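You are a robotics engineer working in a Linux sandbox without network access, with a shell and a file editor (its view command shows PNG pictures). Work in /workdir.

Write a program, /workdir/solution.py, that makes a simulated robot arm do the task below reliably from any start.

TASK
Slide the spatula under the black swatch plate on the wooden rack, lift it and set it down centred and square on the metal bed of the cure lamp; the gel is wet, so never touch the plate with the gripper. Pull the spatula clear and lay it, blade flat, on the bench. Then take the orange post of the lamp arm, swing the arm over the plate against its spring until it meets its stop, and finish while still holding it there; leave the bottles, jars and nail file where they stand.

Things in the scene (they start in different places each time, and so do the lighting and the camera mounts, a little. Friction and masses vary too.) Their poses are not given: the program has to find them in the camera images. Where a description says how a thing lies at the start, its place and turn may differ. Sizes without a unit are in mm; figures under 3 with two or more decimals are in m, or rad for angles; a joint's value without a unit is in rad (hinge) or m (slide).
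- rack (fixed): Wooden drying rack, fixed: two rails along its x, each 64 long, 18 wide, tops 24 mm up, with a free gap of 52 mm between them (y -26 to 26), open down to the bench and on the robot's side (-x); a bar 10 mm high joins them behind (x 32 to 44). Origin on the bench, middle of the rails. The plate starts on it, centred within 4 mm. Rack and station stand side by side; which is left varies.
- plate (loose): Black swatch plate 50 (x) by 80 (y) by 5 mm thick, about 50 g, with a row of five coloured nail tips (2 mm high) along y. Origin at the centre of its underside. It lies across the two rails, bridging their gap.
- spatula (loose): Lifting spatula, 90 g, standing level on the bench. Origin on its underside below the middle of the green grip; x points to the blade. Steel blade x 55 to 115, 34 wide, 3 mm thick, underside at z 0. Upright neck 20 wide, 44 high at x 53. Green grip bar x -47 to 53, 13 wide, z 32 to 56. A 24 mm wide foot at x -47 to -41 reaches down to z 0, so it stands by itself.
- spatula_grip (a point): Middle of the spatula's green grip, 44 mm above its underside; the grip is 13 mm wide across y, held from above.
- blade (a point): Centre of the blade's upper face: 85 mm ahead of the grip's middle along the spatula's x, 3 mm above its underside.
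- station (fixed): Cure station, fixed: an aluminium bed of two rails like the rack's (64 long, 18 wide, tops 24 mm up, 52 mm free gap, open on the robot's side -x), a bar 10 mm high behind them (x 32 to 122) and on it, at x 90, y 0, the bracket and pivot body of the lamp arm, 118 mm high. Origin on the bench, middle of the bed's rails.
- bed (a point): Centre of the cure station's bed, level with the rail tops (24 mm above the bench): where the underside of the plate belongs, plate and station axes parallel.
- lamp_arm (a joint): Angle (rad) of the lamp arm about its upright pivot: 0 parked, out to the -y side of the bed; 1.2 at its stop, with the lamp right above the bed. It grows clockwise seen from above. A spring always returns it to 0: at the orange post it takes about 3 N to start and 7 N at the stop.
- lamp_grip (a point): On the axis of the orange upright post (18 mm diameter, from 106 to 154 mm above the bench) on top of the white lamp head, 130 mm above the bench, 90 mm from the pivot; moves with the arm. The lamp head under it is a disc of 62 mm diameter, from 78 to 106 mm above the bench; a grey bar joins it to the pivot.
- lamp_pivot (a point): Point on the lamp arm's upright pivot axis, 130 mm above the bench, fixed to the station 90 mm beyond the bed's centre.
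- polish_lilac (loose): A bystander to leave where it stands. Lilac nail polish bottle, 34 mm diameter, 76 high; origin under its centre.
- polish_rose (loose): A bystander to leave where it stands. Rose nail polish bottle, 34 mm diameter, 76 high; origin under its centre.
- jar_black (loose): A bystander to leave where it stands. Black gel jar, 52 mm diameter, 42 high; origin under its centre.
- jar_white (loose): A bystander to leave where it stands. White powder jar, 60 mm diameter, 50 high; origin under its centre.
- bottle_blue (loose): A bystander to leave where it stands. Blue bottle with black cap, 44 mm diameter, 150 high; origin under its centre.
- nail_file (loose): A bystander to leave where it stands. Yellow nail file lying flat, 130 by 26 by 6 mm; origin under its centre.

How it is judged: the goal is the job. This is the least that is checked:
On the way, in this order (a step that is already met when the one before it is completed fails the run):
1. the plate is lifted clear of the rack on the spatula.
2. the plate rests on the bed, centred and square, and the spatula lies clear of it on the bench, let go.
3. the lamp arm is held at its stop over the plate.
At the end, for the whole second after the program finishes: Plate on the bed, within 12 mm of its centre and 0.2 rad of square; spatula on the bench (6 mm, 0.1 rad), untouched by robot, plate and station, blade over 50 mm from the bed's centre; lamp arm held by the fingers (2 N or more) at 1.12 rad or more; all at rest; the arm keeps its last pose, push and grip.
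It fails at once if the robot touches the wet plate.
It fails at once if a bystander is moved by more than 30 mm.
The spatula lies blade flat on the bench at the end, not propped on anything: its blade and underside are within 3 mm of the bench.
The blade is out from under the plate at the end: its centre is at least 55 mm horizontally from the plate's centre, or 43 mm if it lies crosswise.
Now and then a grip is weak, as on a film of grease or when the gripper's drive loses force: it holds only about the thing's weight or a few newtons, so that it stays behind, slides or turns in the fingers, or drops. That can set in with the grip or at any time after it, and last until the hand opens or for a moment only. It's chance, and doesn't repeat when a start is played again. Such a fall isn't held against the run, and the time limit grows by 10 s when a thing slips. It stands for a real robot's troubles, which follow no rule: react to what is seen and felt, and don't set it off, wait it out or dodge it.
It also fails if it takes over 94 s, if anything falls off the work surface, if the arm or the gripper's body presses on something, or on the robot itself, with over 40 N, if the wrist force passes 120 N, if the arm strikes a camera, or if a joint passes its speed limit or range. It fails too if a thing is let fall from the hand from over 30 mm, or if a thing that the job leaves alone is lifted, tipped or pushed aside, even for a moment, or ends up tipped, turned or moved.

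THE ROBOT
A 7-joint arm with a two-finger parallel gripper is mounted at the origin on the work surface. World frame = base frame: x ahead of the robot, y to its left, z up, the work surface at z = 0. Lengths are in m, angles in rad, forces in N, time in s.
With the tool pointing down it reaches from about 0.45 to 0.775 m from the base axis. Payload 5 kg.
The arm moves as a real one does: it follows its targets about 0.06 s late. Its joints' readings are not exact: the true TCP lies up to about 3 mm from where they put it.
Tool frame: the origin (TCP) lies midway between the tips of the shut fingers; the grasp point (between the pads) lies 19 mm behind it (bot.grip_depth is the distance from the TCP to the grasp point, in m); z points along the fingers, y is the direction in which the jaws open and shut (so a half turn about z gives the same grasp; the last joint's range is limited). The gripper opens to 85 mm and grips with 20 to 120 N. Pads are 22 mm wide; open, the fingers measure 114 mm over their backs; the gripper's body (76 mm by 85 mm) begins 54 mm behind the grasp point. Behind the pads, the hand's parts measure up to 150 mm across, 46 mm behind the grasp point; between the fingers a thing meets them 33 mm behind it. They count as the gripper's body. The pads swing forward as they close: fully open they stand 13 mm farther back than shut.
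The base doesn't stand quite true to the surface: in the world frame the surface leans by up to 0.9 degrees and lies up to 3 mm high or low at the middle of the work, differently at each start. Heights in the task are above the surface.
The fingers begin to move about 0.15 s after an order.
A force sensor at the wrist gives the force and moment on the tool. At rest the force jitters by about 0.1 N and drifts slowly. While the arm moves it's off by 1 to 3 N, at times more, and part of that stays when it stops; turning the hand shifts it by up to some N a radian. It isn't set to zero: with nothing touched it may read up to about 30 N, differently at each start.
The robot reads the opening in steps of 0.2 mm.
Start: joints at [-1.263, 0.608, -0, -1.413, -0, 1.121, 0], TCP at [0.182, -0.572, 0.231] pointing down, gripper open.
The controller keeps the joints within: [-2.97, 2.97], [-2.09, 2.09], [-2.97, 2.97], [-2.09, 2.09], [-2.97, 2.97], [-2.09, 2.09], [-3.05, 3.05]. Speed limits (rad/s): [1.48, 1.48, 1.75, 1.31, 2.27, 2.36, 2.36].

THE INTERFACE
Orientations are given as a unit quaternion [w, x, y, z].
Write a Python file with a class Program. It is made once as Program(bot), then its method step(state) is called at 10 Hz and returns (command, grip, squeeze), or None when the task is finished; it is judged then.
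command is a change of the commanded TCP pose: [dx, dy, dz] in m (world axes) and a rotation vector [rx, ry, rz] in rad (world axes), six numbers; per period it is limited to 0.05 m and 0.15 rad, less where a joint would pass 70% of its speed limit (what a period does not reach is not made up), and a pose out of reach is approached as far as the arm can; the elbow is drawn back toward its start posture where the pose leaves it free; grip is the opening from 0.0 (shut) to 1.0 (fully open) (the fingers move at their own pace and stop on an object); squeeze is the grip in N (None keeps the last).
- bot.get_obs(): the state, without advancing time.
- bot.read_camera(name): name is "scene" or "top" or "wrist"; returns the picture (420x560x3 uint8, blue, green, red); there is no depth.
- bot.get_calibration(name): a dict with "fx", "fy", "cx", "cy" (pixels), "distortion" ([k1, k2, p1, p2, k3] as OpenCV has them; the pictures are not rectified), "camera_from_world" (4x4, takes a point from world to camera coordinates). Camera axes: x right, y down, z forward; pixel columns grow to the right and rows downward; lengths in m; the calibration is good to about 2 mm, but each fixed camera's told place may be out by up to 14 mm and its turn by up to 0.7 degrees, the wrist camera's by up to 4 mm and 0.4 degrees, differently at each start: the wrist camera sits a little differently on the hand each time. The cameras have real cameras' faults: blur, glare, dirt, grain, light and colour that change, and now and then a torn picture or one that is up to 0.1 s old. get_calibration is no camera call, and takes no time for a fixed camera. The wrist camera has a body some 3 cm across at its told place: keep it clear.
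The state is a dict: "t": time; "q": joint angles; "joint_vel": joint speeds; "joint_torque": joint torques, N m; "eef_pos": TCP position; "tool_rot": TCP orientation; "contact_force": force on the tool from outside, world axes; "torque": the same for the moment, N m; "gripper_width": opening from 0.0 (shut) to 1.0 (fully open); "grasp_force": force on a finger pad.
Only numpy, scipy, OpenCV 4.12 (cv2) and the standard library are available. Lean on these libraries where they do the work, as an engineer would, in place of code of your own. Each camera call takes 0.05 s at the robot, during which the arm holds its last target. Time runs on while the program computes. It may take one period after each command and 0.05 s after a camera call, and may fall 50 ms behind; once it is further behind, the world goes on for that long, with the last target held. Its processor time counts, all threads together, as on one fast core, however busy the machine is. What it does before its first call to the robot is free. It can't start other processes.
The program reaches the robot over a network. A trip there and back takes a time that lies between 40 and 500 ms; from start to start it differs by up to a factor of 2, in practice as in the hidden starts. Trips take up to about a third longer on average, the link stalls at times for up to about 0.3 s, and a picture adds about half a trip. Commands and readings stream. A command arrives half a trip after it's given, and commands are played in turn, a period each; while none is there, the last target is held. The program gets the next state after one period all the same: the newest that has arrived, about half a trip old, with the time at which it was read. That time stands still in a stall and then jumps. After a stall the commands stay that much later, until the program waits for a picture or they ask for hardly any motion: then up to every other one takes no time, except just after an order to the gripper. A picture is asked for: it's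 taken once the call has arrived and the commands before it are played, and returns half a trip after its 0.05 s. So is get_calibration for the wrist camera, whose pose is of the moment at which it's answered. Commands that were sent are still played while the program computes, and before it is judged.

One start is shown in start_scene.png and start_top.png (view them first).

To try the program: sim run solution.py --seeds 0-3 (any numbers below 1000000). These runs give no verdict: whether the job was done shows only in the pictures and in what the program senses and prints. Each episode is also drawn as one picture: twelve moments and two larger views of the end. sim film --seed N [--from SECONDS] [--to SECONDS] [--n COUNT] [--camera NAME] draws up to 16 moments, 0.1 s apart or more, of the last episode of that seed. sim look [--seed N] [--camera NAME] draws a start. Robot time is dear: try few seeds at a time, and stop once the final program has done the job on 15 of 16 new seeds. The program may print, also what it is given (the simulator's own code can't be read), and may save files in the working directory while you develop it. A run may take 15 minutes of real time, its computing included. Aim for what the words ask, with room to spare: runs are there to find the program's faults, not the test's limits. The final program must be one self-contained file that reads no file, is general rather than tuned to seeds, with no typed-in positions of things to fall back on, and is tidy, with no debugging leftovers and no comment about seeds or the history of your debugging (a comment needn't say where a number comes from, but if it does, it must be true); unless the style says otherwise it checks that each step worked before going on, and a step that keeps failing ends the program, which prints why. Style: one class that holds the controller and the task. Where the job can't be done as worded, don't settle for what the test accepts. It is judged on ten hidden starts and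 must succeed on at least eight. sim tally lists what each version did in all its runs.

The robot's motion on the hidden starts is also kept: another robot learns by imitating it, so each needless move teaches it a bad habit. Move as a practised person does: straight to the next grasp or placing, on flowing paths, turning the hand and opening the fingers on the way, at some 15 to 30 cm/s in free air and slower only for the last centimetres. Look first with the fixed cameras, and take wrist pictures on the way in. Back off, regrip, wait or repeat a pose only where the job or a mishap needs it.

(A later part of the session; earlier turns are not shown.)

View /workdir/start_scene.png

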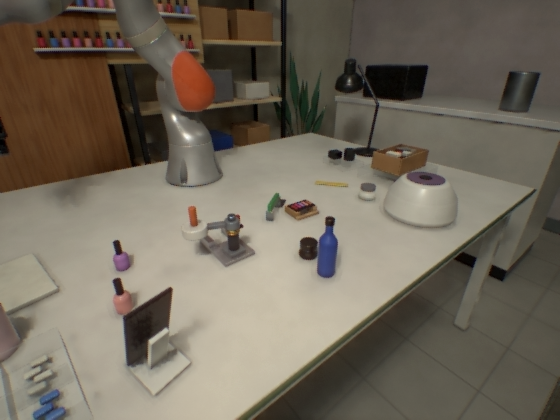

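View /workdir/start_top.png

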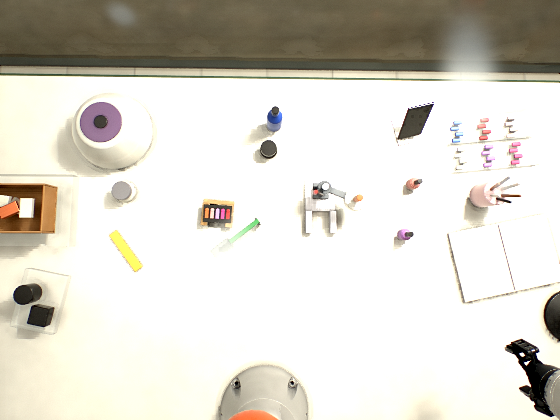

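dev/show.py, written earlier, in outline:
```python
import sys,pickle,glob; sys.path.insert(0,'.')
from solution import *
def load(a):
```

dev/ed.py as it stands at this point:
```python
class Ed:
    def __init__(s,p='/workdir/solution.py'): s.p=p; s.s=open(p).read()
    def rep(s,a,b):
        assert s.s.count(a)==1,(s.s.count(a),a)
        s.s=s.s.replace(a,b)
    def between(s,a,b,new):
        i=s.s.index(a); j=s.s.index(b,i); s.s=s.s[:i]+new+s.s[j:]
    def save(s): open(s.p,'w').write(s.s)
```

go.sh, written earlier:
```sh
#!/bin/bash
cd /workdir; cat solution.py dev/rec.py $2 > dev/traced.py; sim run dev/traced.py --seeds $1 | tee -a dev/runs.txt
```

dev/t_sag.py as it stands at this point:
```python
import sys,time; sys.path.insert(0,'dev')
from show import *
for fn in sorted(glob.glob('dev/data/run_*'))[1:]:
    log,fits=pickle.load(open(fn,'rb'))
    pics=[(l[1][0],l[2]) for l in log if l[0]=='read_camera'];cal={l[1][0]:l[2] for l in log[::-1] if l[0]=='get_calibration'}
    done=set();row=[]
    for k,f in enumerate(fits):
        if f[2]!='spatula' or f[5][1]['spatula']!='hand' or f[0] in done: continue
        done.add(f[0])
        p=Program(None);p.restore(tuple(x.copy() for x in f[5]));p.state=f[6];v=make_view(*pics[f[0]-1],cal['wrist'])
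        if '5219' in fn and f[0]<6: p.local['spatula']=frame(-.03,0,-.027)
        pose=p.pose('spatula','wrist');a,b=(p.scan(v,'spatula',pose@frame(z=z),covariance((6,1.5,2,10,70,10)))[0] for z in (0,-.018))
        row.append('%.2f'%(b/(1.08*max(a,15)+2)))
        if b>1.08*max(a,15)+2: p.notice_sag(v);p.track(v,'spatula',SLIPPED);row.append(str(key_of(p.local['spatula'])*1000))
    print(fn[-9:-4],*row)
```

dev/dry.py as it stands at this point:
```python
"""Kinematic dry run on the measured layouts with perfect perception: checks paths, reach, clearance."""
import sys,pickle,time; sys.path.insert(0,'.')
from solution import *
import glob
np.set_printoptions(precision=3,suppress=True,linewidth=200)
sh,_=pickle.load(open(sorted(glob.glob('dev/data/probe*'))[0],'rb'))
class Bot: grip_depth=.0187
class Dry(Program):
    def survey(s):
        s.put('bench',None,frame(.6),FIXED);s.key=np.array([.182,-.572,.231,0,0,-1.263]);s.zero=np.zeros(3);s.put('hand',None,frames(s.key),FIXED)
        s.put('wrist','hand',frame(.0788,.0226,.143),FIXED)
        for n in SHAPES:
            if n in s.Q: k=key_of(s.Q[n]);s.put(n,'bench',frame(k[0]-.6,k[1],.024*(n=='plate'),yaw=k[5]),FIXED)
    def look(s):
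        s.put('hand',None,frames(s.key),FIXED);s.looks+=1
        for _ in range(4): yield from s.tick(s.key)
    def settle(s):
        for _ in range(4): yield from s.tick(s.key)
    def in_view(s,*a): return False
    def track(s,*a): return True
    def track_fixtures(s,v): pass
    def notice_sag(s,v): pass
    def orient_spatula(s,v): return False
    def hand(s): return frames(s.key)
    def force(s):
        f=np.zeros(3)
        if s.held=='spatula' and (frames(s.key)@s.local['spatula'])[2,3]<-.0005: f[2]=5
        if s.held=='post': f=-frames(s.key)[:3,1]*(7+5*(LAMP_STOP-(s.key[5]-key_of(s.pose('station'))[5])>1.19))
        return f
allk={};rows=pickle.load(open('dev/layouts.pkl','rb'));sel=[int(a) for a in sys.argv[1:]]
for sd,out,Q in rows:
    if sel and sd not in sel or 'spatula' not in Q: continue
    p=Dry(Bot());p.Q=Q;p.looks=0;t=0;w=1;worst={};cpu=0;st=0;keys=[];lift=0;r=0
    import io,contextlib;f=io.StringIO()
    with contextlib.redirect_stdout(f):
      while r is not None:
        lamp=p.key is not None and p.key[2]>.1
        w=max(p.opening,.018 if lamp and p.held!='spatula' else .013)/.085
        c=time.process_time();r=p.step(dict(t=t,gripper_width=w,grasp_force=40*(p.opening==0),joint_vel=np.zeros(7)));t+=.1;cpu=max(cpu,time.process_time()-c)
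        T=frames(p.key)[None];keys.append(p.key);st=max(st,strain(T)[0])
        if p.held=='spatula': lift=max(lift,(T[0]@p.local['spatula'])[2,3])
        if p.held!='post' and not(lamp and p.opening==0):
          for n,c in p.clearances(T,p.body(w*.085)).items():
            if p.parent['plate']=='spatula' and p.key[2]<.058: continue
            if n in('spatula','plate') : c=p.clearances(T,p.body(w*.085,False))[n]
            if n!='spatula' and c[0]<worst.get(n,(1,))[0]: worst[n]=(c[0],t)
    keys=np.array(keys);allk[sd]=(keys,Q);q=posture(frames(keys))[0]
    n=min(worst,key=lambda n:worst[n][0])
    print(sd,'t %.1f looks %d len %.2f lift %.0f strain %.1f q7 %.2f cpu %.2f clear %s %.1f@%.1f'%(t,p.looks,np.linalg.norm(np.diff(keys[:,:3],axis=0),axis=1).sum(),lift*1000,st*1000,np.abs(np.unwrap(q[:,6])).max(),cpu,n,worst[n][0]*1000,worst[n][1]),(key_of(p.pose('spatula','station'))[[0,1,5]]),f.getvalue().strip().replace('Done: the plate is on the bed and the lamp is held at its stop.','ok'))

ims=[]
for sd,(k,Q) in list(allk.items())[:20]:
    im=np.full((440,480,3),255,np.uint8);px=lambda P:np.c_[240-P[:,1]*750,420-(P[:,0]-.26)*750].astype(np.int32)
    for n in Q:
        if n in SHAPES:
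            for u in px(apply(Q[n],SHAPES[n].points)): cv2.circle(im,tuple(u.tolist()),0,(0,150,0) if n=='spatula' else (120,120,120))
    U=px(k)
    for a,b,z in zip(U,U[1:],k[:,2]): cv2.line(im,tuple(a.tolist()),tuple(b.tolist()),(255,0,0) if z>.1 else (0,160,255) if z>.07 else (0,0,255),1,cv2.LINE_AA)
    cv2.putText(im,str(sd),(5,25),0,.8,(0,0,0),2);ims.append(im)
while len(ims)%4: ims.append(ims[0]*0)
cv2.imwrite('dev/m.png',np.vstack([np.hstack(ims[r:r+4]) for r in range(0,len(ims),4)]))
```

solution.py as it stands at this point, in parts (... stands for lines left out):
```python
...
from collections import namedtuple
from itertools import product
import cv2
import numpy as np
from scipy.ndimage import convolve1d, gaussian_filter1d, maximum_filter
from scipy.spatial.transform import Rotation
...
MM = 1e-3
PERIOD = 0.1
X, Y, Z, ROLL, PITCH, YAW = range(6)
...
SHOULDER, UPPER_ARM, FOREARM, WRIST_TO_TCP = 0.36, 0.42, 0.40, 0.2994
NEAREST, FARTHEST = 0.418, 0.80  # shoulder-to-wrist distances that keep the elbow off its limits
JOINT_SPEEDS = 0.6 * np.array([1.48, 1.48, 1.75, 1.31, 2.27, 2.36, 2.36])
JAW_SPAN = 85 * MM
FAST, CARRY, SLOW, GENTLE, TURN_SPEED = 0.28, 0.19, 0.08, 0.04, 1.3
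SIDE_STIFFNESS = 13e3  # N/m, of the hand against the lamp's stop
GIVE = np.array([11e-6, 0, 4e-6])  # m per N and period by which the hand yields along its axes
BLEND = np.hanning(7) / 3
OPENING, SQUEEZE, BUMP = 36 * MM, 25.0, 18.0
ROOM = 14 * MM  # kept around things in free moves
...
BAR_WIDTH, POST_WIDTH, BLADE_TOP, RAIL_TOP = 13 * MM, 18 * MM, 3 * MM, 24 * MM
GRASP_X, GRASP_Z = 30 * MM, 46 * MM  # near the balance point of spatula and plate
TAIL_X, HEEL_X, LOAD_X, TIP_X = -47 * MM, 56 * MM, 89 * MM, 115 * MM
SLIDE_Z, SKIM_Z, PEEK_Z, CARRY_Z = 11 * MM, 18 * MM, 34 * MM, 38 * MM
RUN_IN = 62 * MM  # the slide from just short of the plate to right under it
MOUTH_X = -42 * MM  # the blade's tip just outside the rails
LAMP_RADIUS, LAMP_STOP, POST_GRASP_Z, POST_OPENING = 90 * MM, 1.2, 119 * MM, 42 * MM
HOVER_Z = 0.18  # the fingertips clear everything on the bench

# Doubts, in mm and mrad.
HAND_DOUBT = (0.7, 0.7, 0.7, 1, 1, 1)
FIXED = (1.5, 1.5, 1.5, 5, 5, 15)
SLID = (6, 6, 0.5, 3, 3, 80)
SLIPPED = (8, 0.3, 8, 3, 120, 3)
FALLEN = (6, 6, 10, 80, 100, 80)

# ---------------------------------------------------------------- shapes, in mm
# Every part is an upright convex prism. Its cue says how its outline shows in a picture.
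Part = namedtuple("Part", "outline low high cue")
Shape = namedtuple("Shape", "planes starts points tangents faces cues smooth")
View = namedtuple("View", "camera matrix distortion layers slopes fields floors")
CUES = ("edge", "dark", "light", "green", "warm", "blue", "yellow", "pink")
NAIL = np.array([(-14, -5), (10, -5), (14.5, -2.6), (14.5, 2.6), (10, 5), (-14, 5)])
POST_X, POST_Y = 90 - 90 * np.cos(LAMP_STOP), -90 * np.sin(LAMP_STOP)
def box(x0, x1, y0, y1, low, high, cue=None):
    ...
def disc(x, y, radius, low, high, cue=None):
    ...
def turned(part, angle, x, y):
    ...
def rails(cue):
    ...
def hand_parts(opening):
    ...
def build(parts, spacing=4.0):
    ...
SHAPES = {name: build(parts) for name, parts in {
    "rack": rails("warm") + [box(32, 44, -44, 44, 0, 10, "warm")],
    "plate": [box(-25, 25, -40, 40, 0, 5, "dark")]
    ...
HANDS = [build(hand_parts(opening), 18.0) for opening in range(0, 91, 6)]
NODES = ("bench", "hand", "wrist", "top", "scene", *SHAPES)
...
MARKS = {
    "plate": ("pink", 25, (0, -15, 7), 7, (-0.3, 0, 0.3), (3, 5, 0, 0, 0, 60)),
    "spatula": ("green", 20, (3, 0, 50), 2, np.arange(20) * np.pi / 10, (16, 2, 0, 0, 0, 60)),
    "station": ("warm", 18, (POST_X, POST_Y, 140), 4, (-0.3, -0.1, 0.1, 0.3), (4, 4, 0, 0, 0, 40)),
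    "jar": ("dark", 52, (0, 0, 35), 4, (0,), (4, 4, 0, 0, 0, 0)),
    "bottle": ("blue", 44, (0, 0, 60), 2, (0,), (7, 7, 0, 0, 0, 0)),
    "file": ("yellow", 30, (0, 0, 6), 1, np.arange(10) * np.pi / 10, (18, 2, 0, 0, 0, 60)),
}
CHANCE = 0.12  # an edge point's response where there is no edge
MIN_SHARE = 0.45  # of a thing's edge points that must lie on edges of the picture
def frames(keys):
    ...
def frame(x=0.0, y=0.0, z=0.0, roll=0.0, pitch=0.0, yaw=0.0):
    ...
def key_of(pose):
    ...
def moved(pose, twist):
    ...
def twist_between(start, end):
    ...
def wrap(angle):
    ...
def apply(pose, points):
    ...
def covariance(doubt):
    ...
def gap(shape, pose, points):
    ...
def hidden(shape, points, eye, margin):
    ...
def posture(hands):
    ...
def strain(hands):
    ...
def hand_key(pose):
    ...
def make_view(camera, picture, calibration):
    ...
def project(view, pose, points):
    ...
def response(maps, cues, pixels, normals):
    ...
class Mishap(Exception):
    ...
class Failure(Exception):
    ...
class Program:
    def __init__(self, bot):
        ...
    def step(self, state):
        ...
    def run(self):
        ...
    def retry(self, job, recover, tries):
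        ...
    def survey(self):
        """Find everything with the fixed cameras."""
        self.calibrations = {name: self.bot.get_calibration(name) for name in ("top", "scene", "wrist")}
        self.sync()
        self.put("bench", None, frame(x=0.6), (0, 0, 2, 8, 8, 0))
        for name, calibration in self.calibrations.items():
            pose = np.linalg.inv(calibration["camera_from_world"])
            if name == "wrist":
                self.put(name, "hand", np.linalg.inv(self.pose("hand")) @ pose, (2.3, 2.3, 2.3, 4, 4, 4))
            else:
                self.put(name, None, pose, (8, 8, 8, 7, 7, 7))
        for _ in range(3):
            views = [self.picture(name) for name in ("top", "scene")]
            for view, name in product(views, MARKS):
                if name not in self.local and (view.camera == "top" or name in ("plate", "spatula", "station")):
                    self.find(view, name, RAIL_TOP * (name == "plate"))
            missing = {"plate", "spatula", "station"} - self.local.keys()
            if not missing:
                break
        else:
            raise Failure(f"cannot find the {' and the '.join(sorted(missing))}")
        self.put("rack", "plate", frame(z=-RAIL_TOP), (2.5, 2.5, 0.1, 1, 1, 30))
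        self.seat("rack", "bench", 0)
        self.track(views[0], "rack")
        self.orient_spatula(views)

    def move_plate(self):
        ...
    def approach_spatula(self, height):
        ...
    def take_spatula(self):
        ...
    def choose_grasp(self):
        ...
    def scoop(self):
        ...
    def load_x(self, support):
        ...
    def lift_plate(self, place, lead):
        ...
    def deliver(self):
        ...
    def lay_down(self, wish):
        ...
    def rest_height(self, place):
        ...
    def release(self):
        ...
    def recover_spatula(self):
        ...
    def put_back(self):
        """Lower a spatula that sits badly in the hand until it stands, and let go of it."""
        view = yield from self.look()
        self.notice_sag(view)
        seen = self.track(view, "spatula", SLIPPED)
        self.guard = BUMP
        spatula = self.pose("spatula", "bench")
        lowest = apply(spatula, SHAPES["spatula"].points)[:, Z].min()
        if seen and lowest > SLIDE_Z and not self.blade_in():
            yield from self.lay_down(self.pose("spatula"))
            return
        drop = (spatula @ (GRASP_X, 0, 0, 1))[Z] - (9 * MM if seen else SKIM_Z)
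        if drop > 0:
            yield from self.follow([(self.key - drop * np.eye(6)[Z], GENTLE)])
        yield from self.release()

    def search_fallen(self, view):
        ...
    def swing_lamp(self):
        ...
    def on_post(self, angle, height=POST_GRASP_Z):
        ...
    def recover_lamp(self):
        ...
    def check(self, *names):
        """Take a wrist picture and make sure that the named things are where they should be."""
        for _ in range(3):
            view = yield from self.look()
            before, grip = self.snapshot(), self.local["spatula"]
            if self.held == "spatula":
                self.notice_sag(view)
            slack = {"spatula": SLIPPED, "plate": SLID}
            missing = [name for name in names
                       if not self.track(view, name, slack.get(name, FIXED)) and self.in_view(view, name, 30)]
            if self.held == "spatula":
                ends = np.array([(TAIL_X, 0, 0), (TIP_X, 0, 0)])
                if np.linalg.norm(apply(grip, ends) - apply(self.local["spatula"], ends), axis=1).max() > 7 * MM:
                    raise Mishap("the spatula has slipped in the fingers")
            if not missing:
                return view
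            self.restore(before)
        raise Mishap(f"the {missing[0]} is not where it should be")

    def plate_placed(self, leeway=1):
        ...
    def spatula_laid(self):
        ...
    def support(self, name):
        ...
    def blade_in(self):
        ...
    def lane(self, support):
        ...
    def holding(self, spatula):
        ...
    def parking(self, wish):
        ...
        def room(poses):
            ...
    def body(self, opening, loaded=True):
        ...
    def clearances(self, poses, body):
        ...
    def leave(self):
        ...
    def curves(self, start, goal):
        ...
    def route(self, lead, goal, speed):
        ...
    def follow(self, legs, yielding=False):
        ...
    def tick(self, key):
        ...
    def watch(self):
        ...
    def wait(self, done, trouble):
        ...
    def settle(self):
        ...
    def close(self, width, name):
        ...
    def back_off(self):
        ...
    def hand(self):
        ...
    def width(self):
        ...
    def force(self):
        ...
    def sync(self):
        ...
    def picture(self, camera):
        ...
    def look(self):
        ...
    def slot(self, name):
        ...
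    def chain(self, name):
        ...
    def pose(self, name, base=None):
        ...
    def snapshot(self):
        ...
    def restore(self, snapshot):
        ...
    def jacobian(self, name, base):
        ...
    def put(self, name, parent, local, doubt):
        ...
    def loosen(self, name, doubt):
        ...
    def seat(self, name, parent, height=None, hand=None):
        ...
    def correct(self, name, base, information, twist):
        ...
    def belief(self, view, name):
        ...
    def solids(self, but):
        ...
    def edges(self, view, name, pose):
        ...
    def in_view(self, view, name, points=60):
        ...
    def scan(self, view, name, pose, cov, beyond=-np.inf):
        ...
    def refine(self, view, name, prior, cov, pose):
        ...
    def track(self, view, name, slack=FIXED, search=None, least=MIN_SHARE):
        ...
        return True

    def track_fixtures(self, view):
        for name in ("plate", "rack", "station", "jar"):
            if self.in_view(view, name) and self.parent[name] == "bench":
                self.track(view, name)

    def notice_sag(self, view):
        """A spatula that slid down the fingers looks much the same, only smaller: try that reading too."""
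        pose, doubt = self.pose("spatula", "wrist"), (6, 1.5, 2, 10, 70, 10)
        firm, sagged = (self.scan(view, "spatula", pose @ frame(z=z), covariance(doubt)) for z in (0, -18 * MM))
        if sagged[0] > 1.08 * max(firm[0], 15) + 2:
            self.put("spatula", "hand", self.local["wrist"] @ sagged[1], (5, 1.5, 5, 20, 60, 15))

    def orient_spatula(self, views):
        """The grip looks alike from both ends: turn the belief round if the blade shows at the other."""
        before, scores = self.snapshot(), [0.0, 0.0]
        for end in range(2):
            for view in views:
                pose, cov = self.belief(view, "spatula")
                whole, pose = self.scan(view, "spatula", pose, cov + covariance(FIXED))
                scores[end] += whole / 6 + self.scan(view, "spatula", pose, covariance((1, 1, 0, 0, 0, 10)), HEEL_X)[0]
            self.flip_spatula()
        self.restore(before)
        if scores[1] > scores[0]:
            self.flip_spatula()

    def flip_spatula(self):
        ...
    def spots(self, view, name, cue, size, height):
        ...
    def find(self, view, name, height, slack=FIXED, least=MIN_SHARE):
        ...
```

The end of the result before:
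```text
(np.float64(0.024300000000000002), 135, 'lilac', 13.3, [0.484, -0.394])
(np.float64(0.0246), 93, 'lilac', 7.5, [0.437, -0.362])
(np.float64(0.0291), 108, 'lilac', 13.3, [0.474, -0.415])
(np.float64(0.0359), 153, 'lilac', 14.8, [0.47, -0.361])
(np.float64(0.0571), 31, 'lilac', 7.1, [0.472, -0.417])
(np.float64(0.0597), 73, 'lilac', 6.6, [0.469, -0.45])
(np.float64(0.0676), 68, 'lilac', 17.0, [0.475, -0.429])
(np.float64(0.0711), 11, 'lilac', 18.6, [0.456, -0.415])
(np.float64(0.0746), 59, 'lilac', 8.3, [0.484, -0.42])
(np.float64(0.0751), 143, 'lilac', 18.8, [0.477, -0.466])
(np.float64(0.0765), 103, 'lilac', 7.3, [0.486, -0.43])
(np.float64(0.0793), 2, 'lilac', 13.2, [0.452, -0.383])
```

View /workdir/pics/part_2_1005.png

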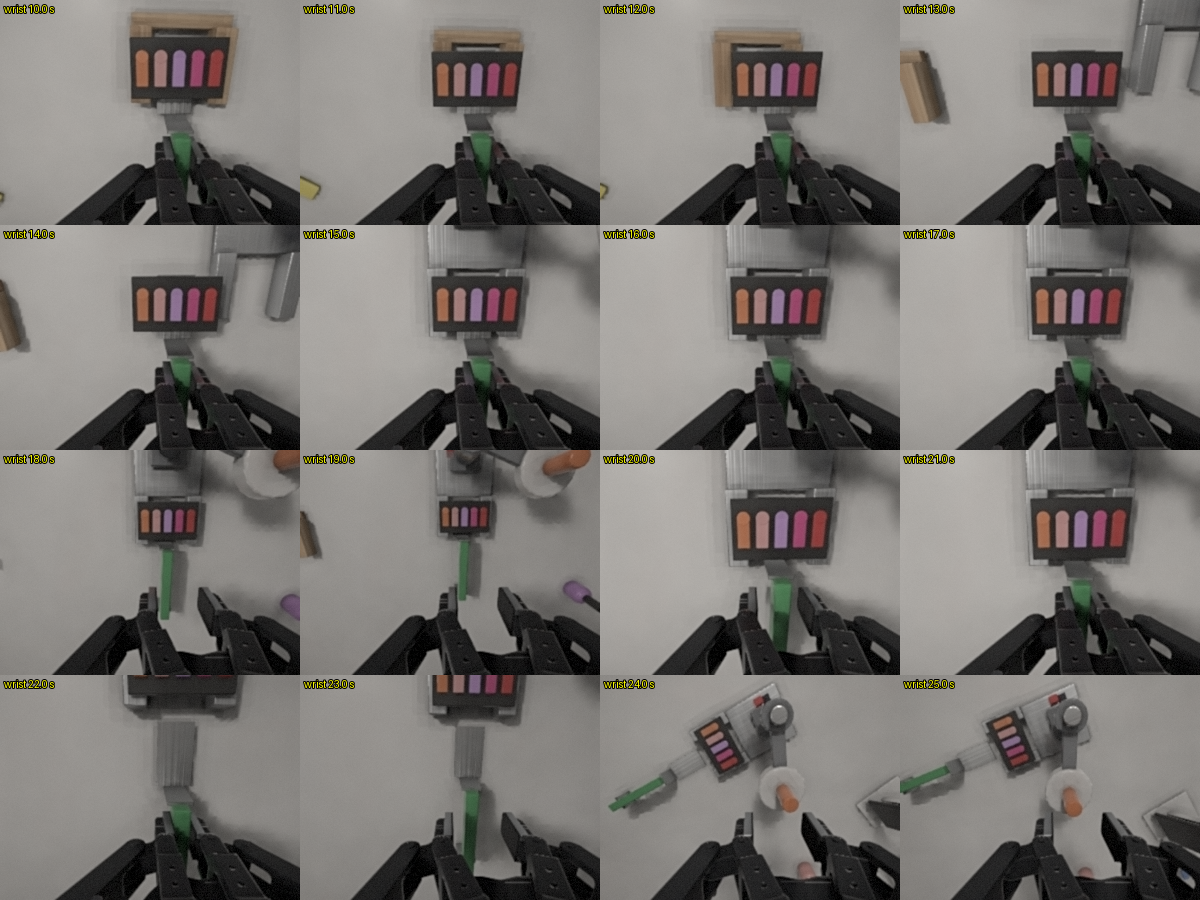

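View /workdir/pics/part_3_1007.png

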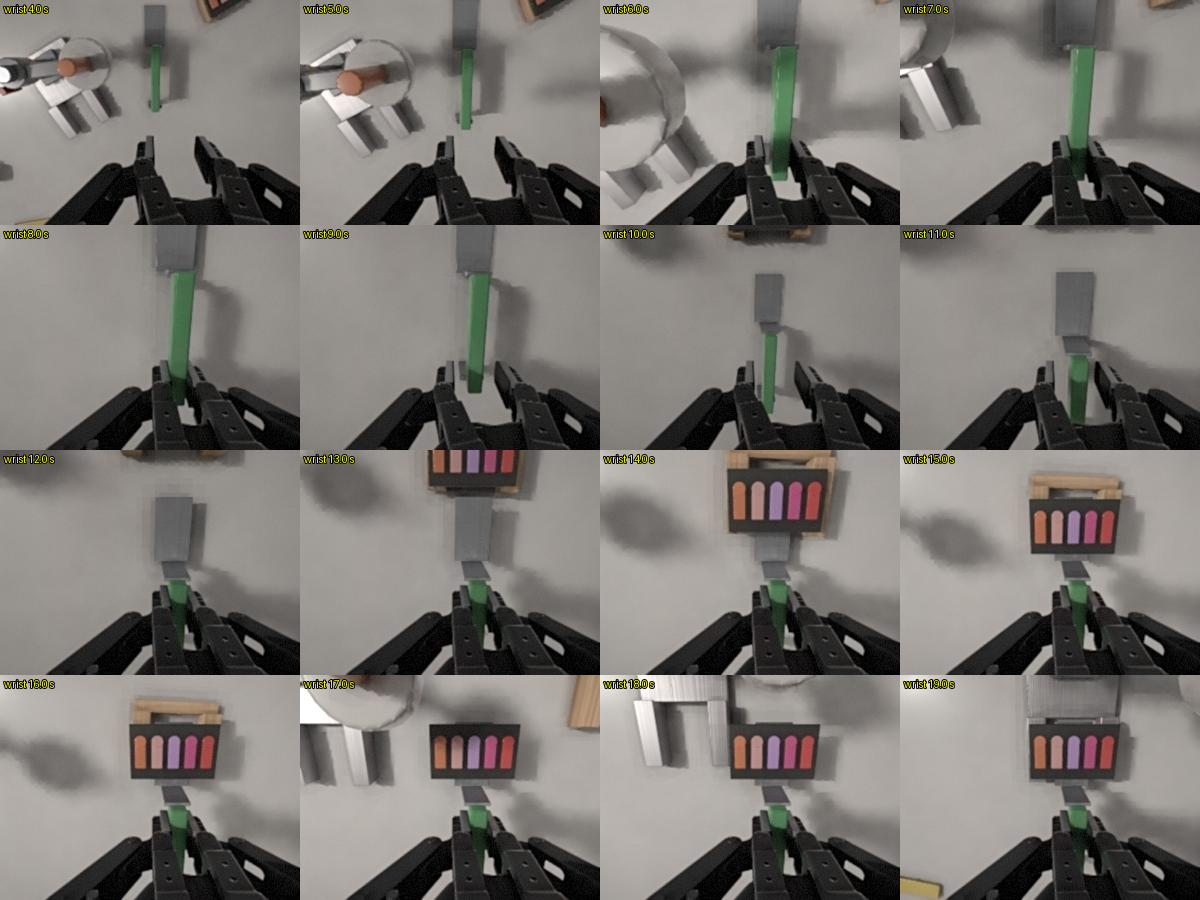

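```bash
cd /workdir; dev/go.sh 1005
```

```text
seed 1005: ran (40.14 s, 1.27 s of it while the program computed)
  peaks (forces smoothed over 0.04 s; joint_speed as a share of its limit): {'wrist_N': 15.15, 'joint_speed': 0.6}
  printed:
    15.7 s: the spatula has slipped in the fingers
    20.8 s: the grip has gone weak
    25.7 s: the grip has gone weak
    Done: the plate lies 1.4 mm and 0.003 rad off the bed's centre, and the lamp is held at its stop with 12 N.
    LOG dev/data/run_17992215528_17439.pkl | plate on bed [-1.   1.  24.   0.6  0.3 -3.3] | end force [  1.7 -11.6   2.1] width 17.1
    |t |s pl91 sp88 st79 ja97 bo65 fi100 ra79 |w st80 sp93 |w sp83 pl90 ra80 |w sp71 pl85 |w sp70 pl85 st73 |w sp84(70) pl83 st85(13) |w sp80 |w sp90(32) [rest 9.0] |w sp71 |w sp82(23) [rest 3.2] |w sp76 |w sp81(17) [rest 3.2] |w st67 pl97(35) sp84
seed 1005 drawn, picture: /workdir/pics/film_30_1005.png
1 run
```

```bash
cd /workdir; cat > dev/replay.py <<'E'
"""Replay each in-hand check from the belief that preceded it."""
import sys; sys.path.insert(0,'dev')
from show import *
log,fits=load(sys.argv[1])
pics=[(l[1][0],l[2]) for l in log if l[0]=='read_camera'];cal={l[1][0]:l[2] for l in log[::-1] if l[0]=='get_calibration'}
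for k,f in enumerate(fits):
    if f[2]=='spatula' and f[5][1]['spatula']=='hand':
        p=Program(None);p.restore(tuple(x.copy() for x in f[5]));print(f[0]-1,'got',key_of(p.local['spatula'])*1000,'cam',key_of(p.local['wrist'])*1000)
        p.local['spatula']=frame(-.03,0,-.0265);p.state=f[6];v=make_view(*pics[f[0]-1],cal['wrist'])
        pose=p.pose('spatula','wrist');print('    ',len(p.edges(v,'spatula',pose)[0]),[(round(e),key_of(p.local['wrist']@T)[[0,1,2,4]]*1000) for z in (0,-.018) for e,T in [p.scan(v,'spatula',pose@frame(z=z),covariance((6,1.5,2,10,70,10)))]])
E
python3 dev/replay.py _17439; python3 dev/show.py _17439 pics 5 6 7 8
```

View /workdir/dev/m.png

```text
3 got [-31.2  -0.  -27.5  -0.7  -7.7  -0.8] cam [   79.8    22.7   143.9  2825.2     3.3 -1571.4]
     111 [(51, array([-31.4,   0. , -26.5,  -6.4])), (36, array([ -26.7,   -0.4,  -43.6, -184.6]))]
4 got [-33.8  -0.1 -27.9  -0.8  -3.4  -0.4] cam [   77.9    22.8   143.3  2822.3     3.3 -1571.8]
     72 [(37, array([-32.6,  -0. , -26.4, -16.1])), (27, array([ -36.9,   -1.9,  -43.7, -100.2]))]
5 got [-33.8  -0.1 -28.2  -0.8  -4.2  -0.3] cam [   78.1    22.8   143.4  2821.8     3.1 -1572. ]
     72 [(35, array([-33.3,   0.3, -26.5,  -1.8])), (27, array([ -33.6,   -1.5,  -43.7, -102.4]))]
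6 got [-32.   -0.3 -33.1  -0.7 -61.5  -1.7] cam [   78.2    22.9   143.4  2821.8     1.7 -1572.2]
     69 [(32, array([-32.6,  -0. , -26.4, -16.1])), (25, array([ -31.6,   -1. ,  -43.6, -136.4]))]
7 got [-31.1  -0.2 -33.3  -0.9 -64.9  -1.5] cam [   79.     23.    143.6  2822.4     2.  -1573.7]
     69 [(30, array([-31.1,   0.2, -26.3, -48.7])), (26, array([ -32.8,   -1.5,  -43.7, -114.6]))]
9 got [ -25.7   -0.1  -44.1    1.5 -108.2    4.4] cam [   79.     23.    143.5  2822.5     2.  -1573.9]
     66 [(25, array([-29.2,   1.3, -27. ,  50.3])), (29, array([-26.9,  -0.2, -44.3, -93.3]))]
11 got [-32.4   0.1 -28.3  -3.4   2.    0.8] cam [   79.5    22.3   143.7  2820.8     4.9 -1574.3]
     61 [(27, array([-33.5,   0.1, -26.5,  33.1])), (22, array([-36.1,  -1.4, -43.8, -80.6]))]
```

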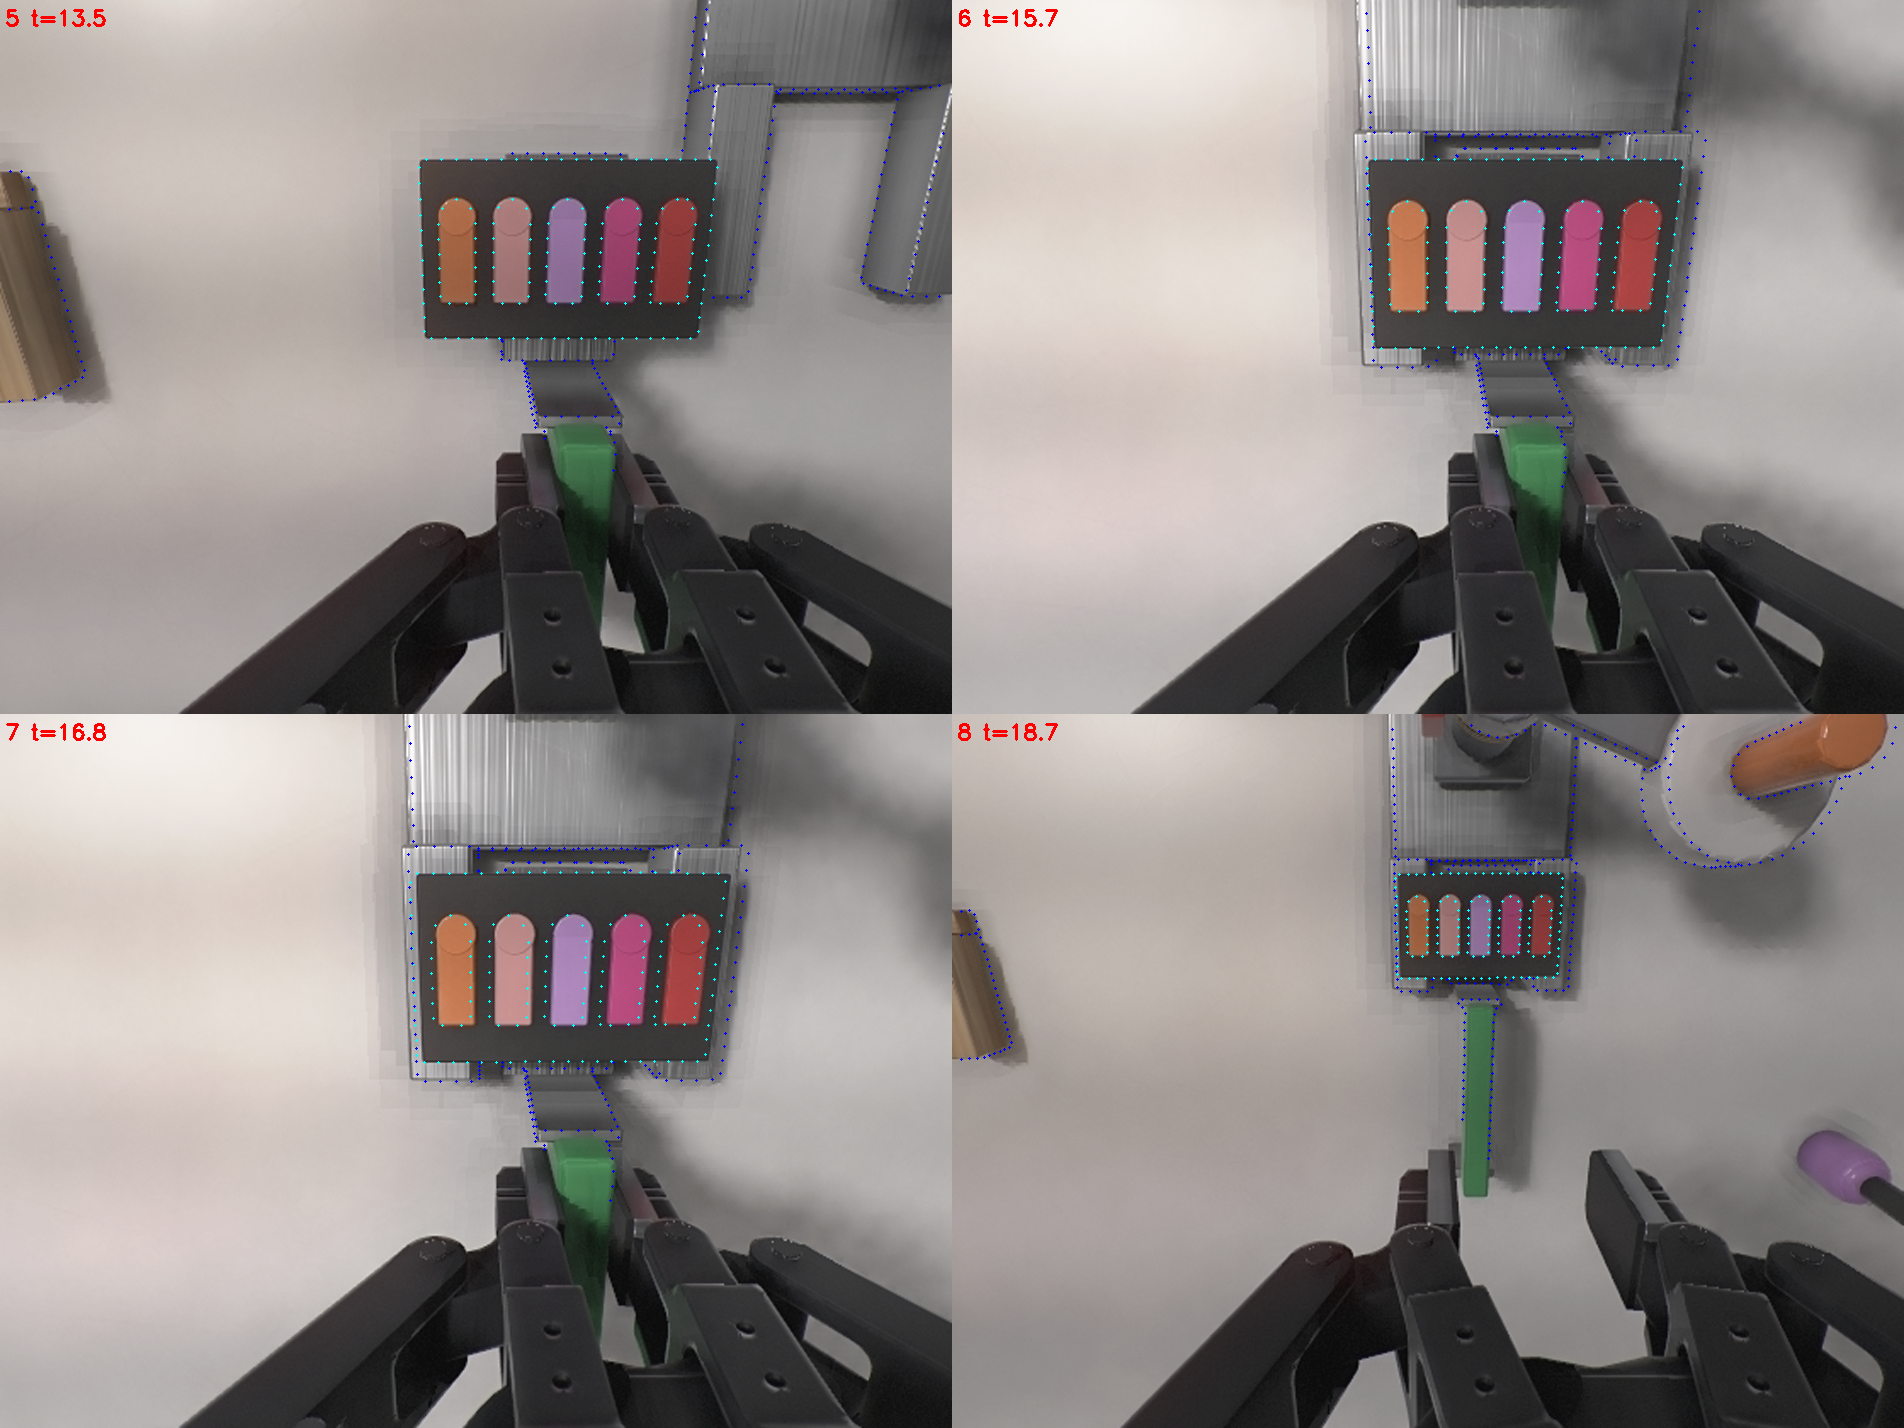

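```bash
cd /workdir; cat > dev/t_sag.py <<'E'
import sys,time; sys.path.insert(0,'dev')
from show import *
for fn in sorted(glob.glob('dev/data/run_*'))[1:]:
    log,fits=pickle.load(open(fn,'rb'))
    pics=[(l[1][0],l[2]) for l in log if l[0]=='read_camera'];cal={l[1][0]:l[2] for l in log[::-1] if l[0]=='get_calibration'}
    done=set();row=[]
    for k,f in enumerate(fits):
        if f[2]!='spatula' or f[5][1]['spatula']!='hand' or f[0] in done: continue
        done.add(f[0])
        if '19429' in fn and f[0]>6: continue
        p=Program(None);p.restore(tuple(x.copy() for x in fits[k-1][5]));p.state=f[6];v=make_view(*pics[f[0]-1],cal['wrist'])
        if p.parent['spatula']!='hand':
            keys=[l[1][0] for l in log if l[0]=='cmd' and 'close' in l[1][1]];ts=[];st=None
            for n,a,r in log:
                if n=='state': st=r
                if n=='cmd' and 'close' in a[1] and st['t']<f[6]['t']: p.key=a[0]
            p.seat('spatula','hand')
        p.put('hand',None,f[5][0]['hand'],HAND_DOUBT)
        p.parent['plate']=f[5][1]['plate'];p.local['plate']=f[5][0]['plate']
        pose,cov=p.belief(v,'spatula')
        a=p.scan(v,'spatula',pose,cov+covariance((.7,.3,.7,2,8,2)))[0]
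        b=[p.scan(v,'spatula',pose@frame(z=z),covariance((6,1.5,2,10,70,10))) for z in (0,-.009,-.018)]
        e,T=max(b,key=lambda x:x[0]);k_=twist_between(pose,T)*1000
        row.append('%d:%d/%d,%d,%d%s'%(f[0]-1,a,*[x[0] for x in b],'*(z%d p%d)'%(k_[2],k_[4]) if e>a*1.02 else ''))
    print(fn[-9:-4],*row,sep='  ')
E
OMP_NUM_THREADS=1 python3 dev/t_sag.py; python3 dev/show.py _17439 pics 9 10 11 12
```

View /workdir/dev/m.png

```text
16091  3:46/49,47,41*(z0 p-15)  4:42/43,39,31  5:44/45,38,33  6:42/42,38,27
16092  3:53/51,54,46  4:44/44,44,31  5:45/45,42,33  6:43/43,36,26
16093  3:56/56,48,42  4:32/32,35,30*(z-8 p-24)  5:37/36,36,27  6:31/31,31,27
19425  3:71/68,80,54*(z-8 p-23)  6:54/56,46,34*(z0 p-6)  7:31/30,31,26  8:30/30,29,27  9:36/36,26,25
19426  4:59/56,52,42  5:63/63,54,43  8:61/64,56,45*(z0 p-15)  9:44/44,40,30  10:43/43,38,32  11:36/36,34,27
19429  4:49/51,50,42*(z0 p17)  5:52/50,49,43
19430  4:53/49,39,27  5:38/38,31,22  6:36/36,32,27  7:31/31,29,21
25408  4:52/51,48,43  5:40/37,33,26
26412
27403  3:56/60,52,36*(z0 p-1)
28520  4:58/51,61,53*(z-8 p-11)  6:52/50,47,39  7:38/38,35,24
29578  3:30/27,34,35*(z-17 p-29)
30486  3:57/60,52,35*(z0 p-1)  5:25/25,26,27*(z-16 p-213)
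32230  3:56/60,51,36*(z0 p-1)  5:26/26,25,22  6:37/37,35,29  7:32/32,30,25  8:30/30,28,21
6_840  4:53/56,53,42*(z0 p-7)  5:38/38,31,28  6:40/40,33,25  8:39/39,29,22  9:38/38,33,24
_2038  3:45/43,47,39*(z-8 p-43)  4:36/36,33,28  5:35/35,33,26  6:29/29,27,21  7:12/26,31,33*(z-17 p9)
_3182  3:57/55,45,34  4:39/38,29,24  5:42/42,35,29  6:39/39,33,24
_5219  3:27/28,30,37*(z-18 p19)  4:27/27,32,35*(z-17 p-22)  6:9/41,27,23*(z0 p-14)  7:45/44,36,25  9:39/45,32,24*(z0 p-32)  10:32/30,29,18  11:23/23,24,17*(z-8 p-35)  12:26/24,21,15
17439  3:52/50,49,35  4:32/33,36,30*(z-8 p-24)  5:36/36,33,25  6:33/33,31,24  7:41/41,31,24  9:27/24,32,29*(z-9 p42)  11:26/25,27,21*(z-8 p-45)
```

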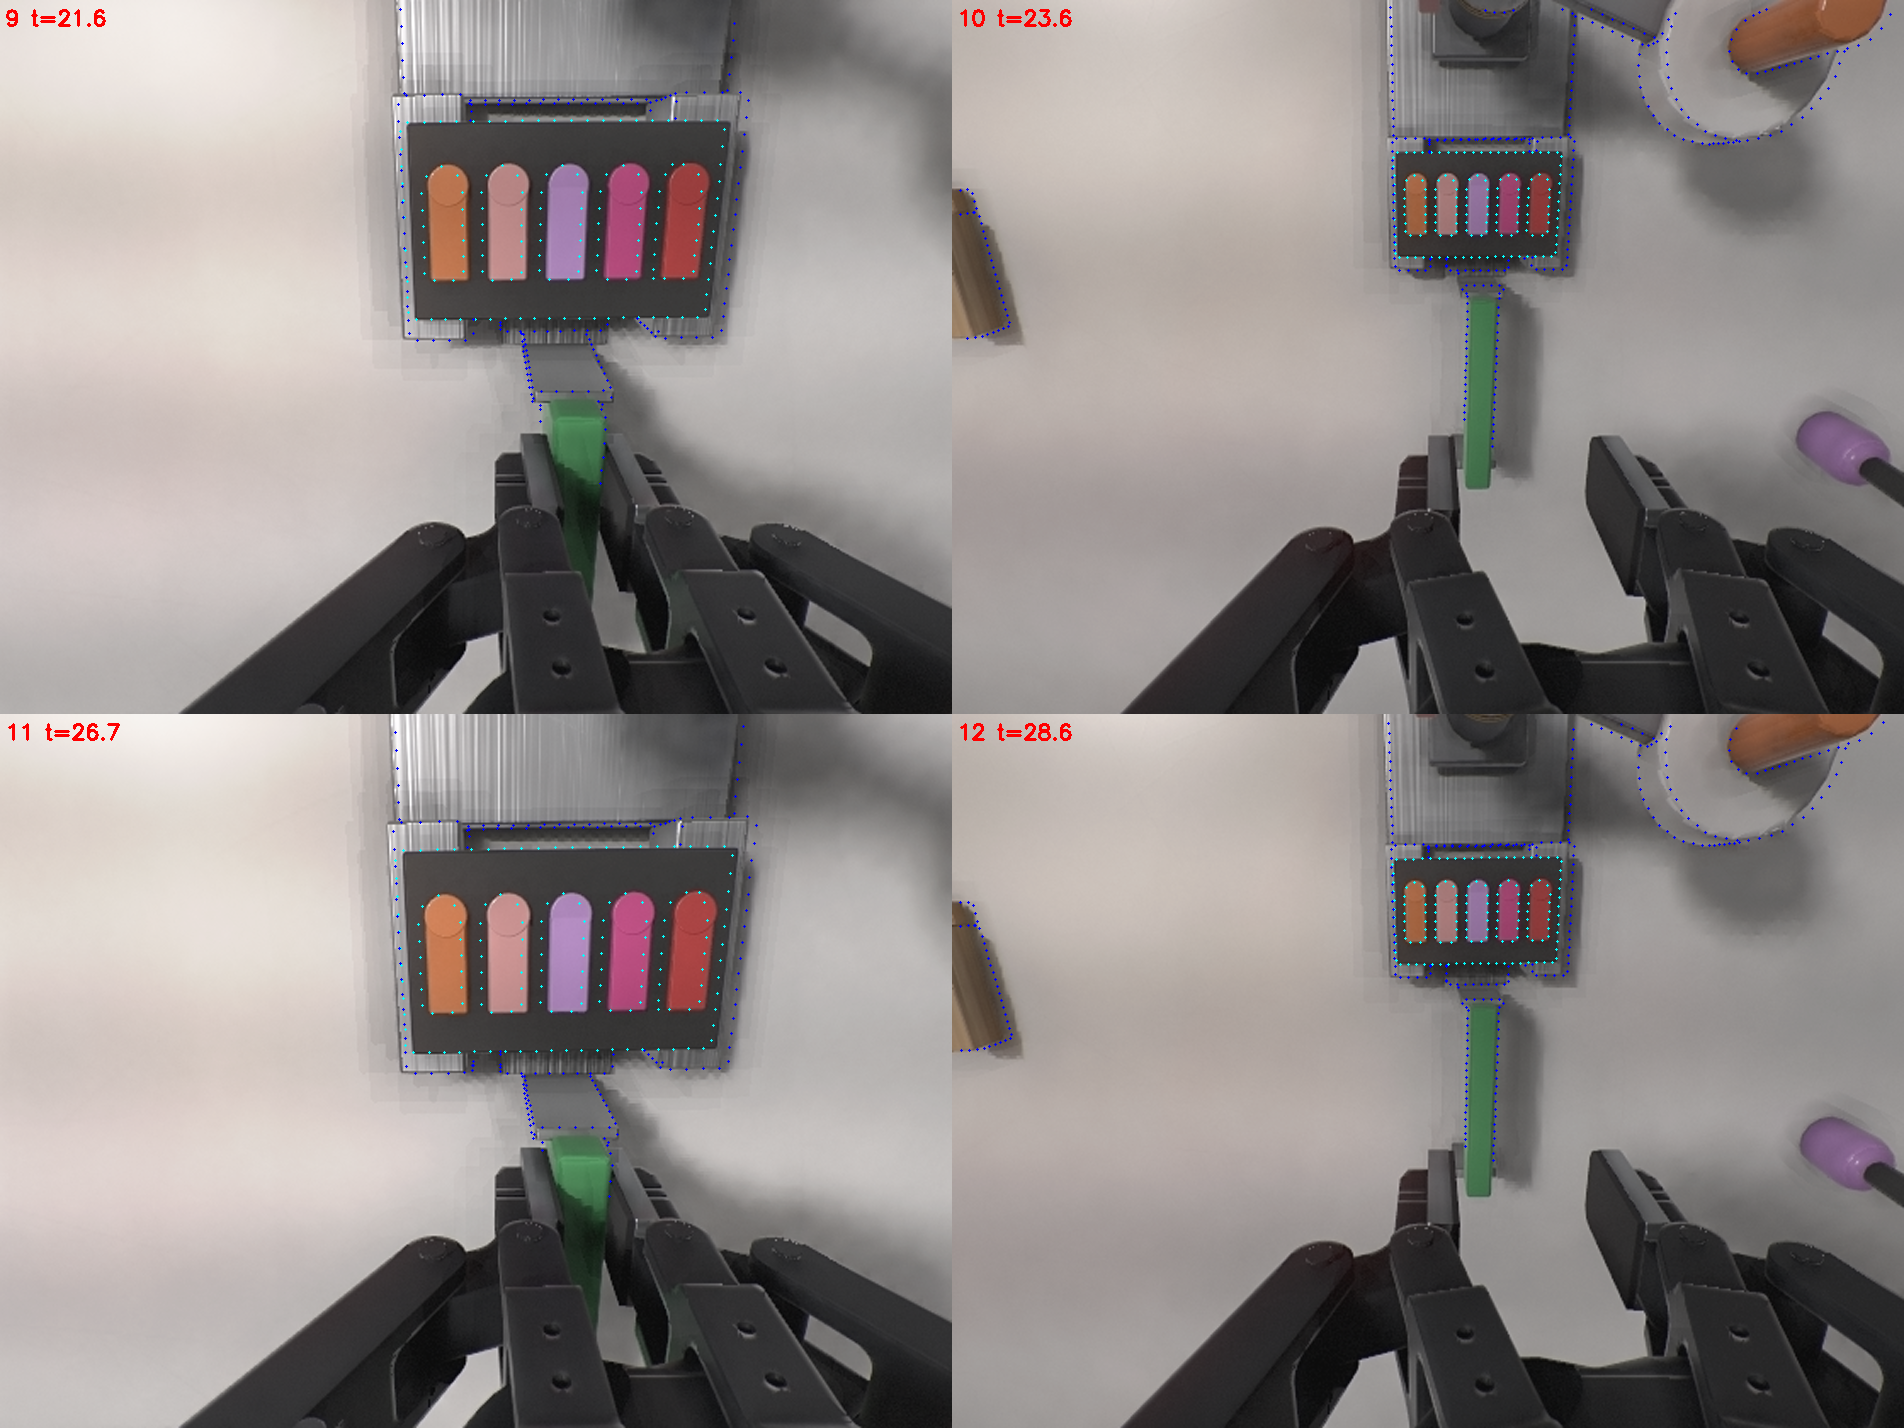

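```bash
cd /workdir; python3 - <<'E'
import sys; sys.path.insert(0,'dev')
from ed import Ed
e=Ed()
e.rep('''        self.notice_sag(view)
        seen = self.track(view, "spatula", SLIPPED)
''','''        seen = self.track_held(view)
''')
e.between('''            if self.held == "spatula":
                self.notice_sag(view)''','''            if not missing:
                return view''','''            missing = [name for name in names
                       if not (self.track_held(view) if name == self.held
                               else self.track(view, name, SLID if name == "plate" else FIXED))
                       and self.in_view(view, name, 30)]
            if self.held == "spatula":
                ends = np.array([(TAIL_X, 0, 0), (TIP_X, 0, 0)])
                if np.linalg.norm(apply(grip, ends) - apply(self.local["spatula"], ends), axis=1).max() > 7 * MM:
                    raise Mishap("the spatula has slipped in the fingers")
''')
e.between('    def notice_sag(','    def orient_spatula(','''    def track_held(self, view):
        """Fit the held spatula. It counts as slid or turned in the fingers only if that fits clearly better."""
        pose, cov = self.belief(view, "spatula")
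        firm = self.scan(view, "spatula", pose, cov + covariance(HELD))[0]
        grip = frame(GRASP_X, 0, GRASP_Z)
        slips = [pose @ grip @ frame(z=-slide * MM, pitch=turn) @ np.linalg.inv(grip)
                 for slide, turn in ((0, 0), (9, 0), (18, 0), (6, -0.25), (6, 0.25))]
        evidence, pose = max((self.scan(view, "spatula", slip, covariance(SLIPPED)) for slip in slips),
                             key=lambda found: found[0])
        if evidence > 1.1 * max(firm, 15) + 2:
            self.put("spatula", "hand", self.local["wrist"] @ pose, (5, 1.5, 5, 20, 60, 15))
        return self.track(view, "spatula", HELD)

''')
e.rep("SLIPPED = (8, 0.3, 8, 3, 120, 3)","HELD = (0.7, 0.3, 0.7, 2, 8, 2)\nSLIPPED = (6, 1.5, 2, 10, 70, 10)")
e.save()
s=open('dev/t_sag.py').read()
s=s[:s.index("        pose,cov=p.belief")]+'''        if '19425' in fn and f[0]==4: p.local['spatula']=frame(-.03,0,-.0265)
        g=p.local['spatula'];t=time.time();ok=p.track_held(v);ends=np.array([(TAIL_X,0,0),(TIP_X,0,0)]);d=np.linalg.norm(apply(g,ends)-apply(p.local['spatula'],ends),axis=1).max()*1000;k_=key_of(p.local['spatula'])*1000
        row.append('%d:%.1f%s%s'%(f[0]-1,d,'' if ok else '!','*(z%d p%d)'%(k_[2],k_[4]) if d>4 else ''))
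    print(fn[-9:-4],*row,'%.2fs'%(time.time()-t),sep='  ')
'''
open('dev/t_sag.py','w').write(s)
E
sed -i 's/def notice_sag(s,v): pass/def track_held(s,v): return True/' dev/dry.py; OMP_NUM_THREADS=1 python3 dev/t_sag.py; sed -n '/    def check/,/def plate_placed/p' solution.py
```

```text
16091  3:1.1  4:0.2  5:0.1  6:0.1  0.10s
16092  3:0.9  4:0.3  5:0.1  6:0.1  0.10s
16093  3:2.0  4:0.4  5:0.2  6:0.1  0.09s
19425  3:22.9*(z-28 p174)  6:1.6  7:0.3  8:0.1  9:0.1  0.10s
19426  4:1.0  5:0.1  8:0.9  9:0.1  10:0.1  11:0.1  0.09s
19429  4:0.2  5:0.1  0.13s
19430  4:1.2  5:0.1  6:0.2  7:0.1  0.10s
25408  4:0.7  5:0.1  0.10s
26412  0.10s
27403  3:0.5  0.14s
28520  4:3.7  6:1.7  7:0.2  0.09s
29578  3:1.4  0.15s
30486  3:0.5  5:0.2  0.08s
32230  3:0.5  5:0.2  6:0.2  7:0.1  8:0.1  0.10s
6_840  4:1.5  5:0.4  6:0.2  8:2.9  9:0.2  0.08s
_2038  3:2.4  4:0.1  5:0.1  6:0.1  7:17.8*(z-43 p-6)  0.13s
_3182  3:1.3  4:0.5  5:0.1  6:0.0  0.06s
_5219  3:21.8*(z-46 p20)  4:20.6*(z-46 p21)  6:4.4*(z-26 p-12)  7:0.7  9:3.6  10:0.1  11:0.1  12:0.1  0.07s
17439  3:1.3  4:0.4  5:0.1  6:0.1  7:0.6  9:21.3*(z-42 p-109)  11:2.3  0.06s
    def check(self, *names):
        """Take a wrist picture and make sure that the named things are where they should be."""
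        for _ in range(3):
            view = yield from self.look()
            before, grip = self.snapshot(), self.local["spatula"]
            missing = [name for name in names
                       if not (self.track_held(view) if name == self.held
                               else self.track(view, name, SLID if name == "plate" else FIXED))
                       and self.in_view(view, name, 30)]
            if self.held == "spatula":
                ends = np.array([(TAIL_X, 0, 0), (TIP_X, 0, 0)])
                if np.linalg.norm(apply(grip, ends) - apply(self.local["spatula"], ends), axis=1).max() > 7 * MM:
                    raise Mishap("the spatula has slipped in the fingers")
            if not missing:
                return view
            self.restore(before)
        raise Mishap(f"the {missing[0]} is not where it should be")

    def plate_placed(self, leeway=1):
```

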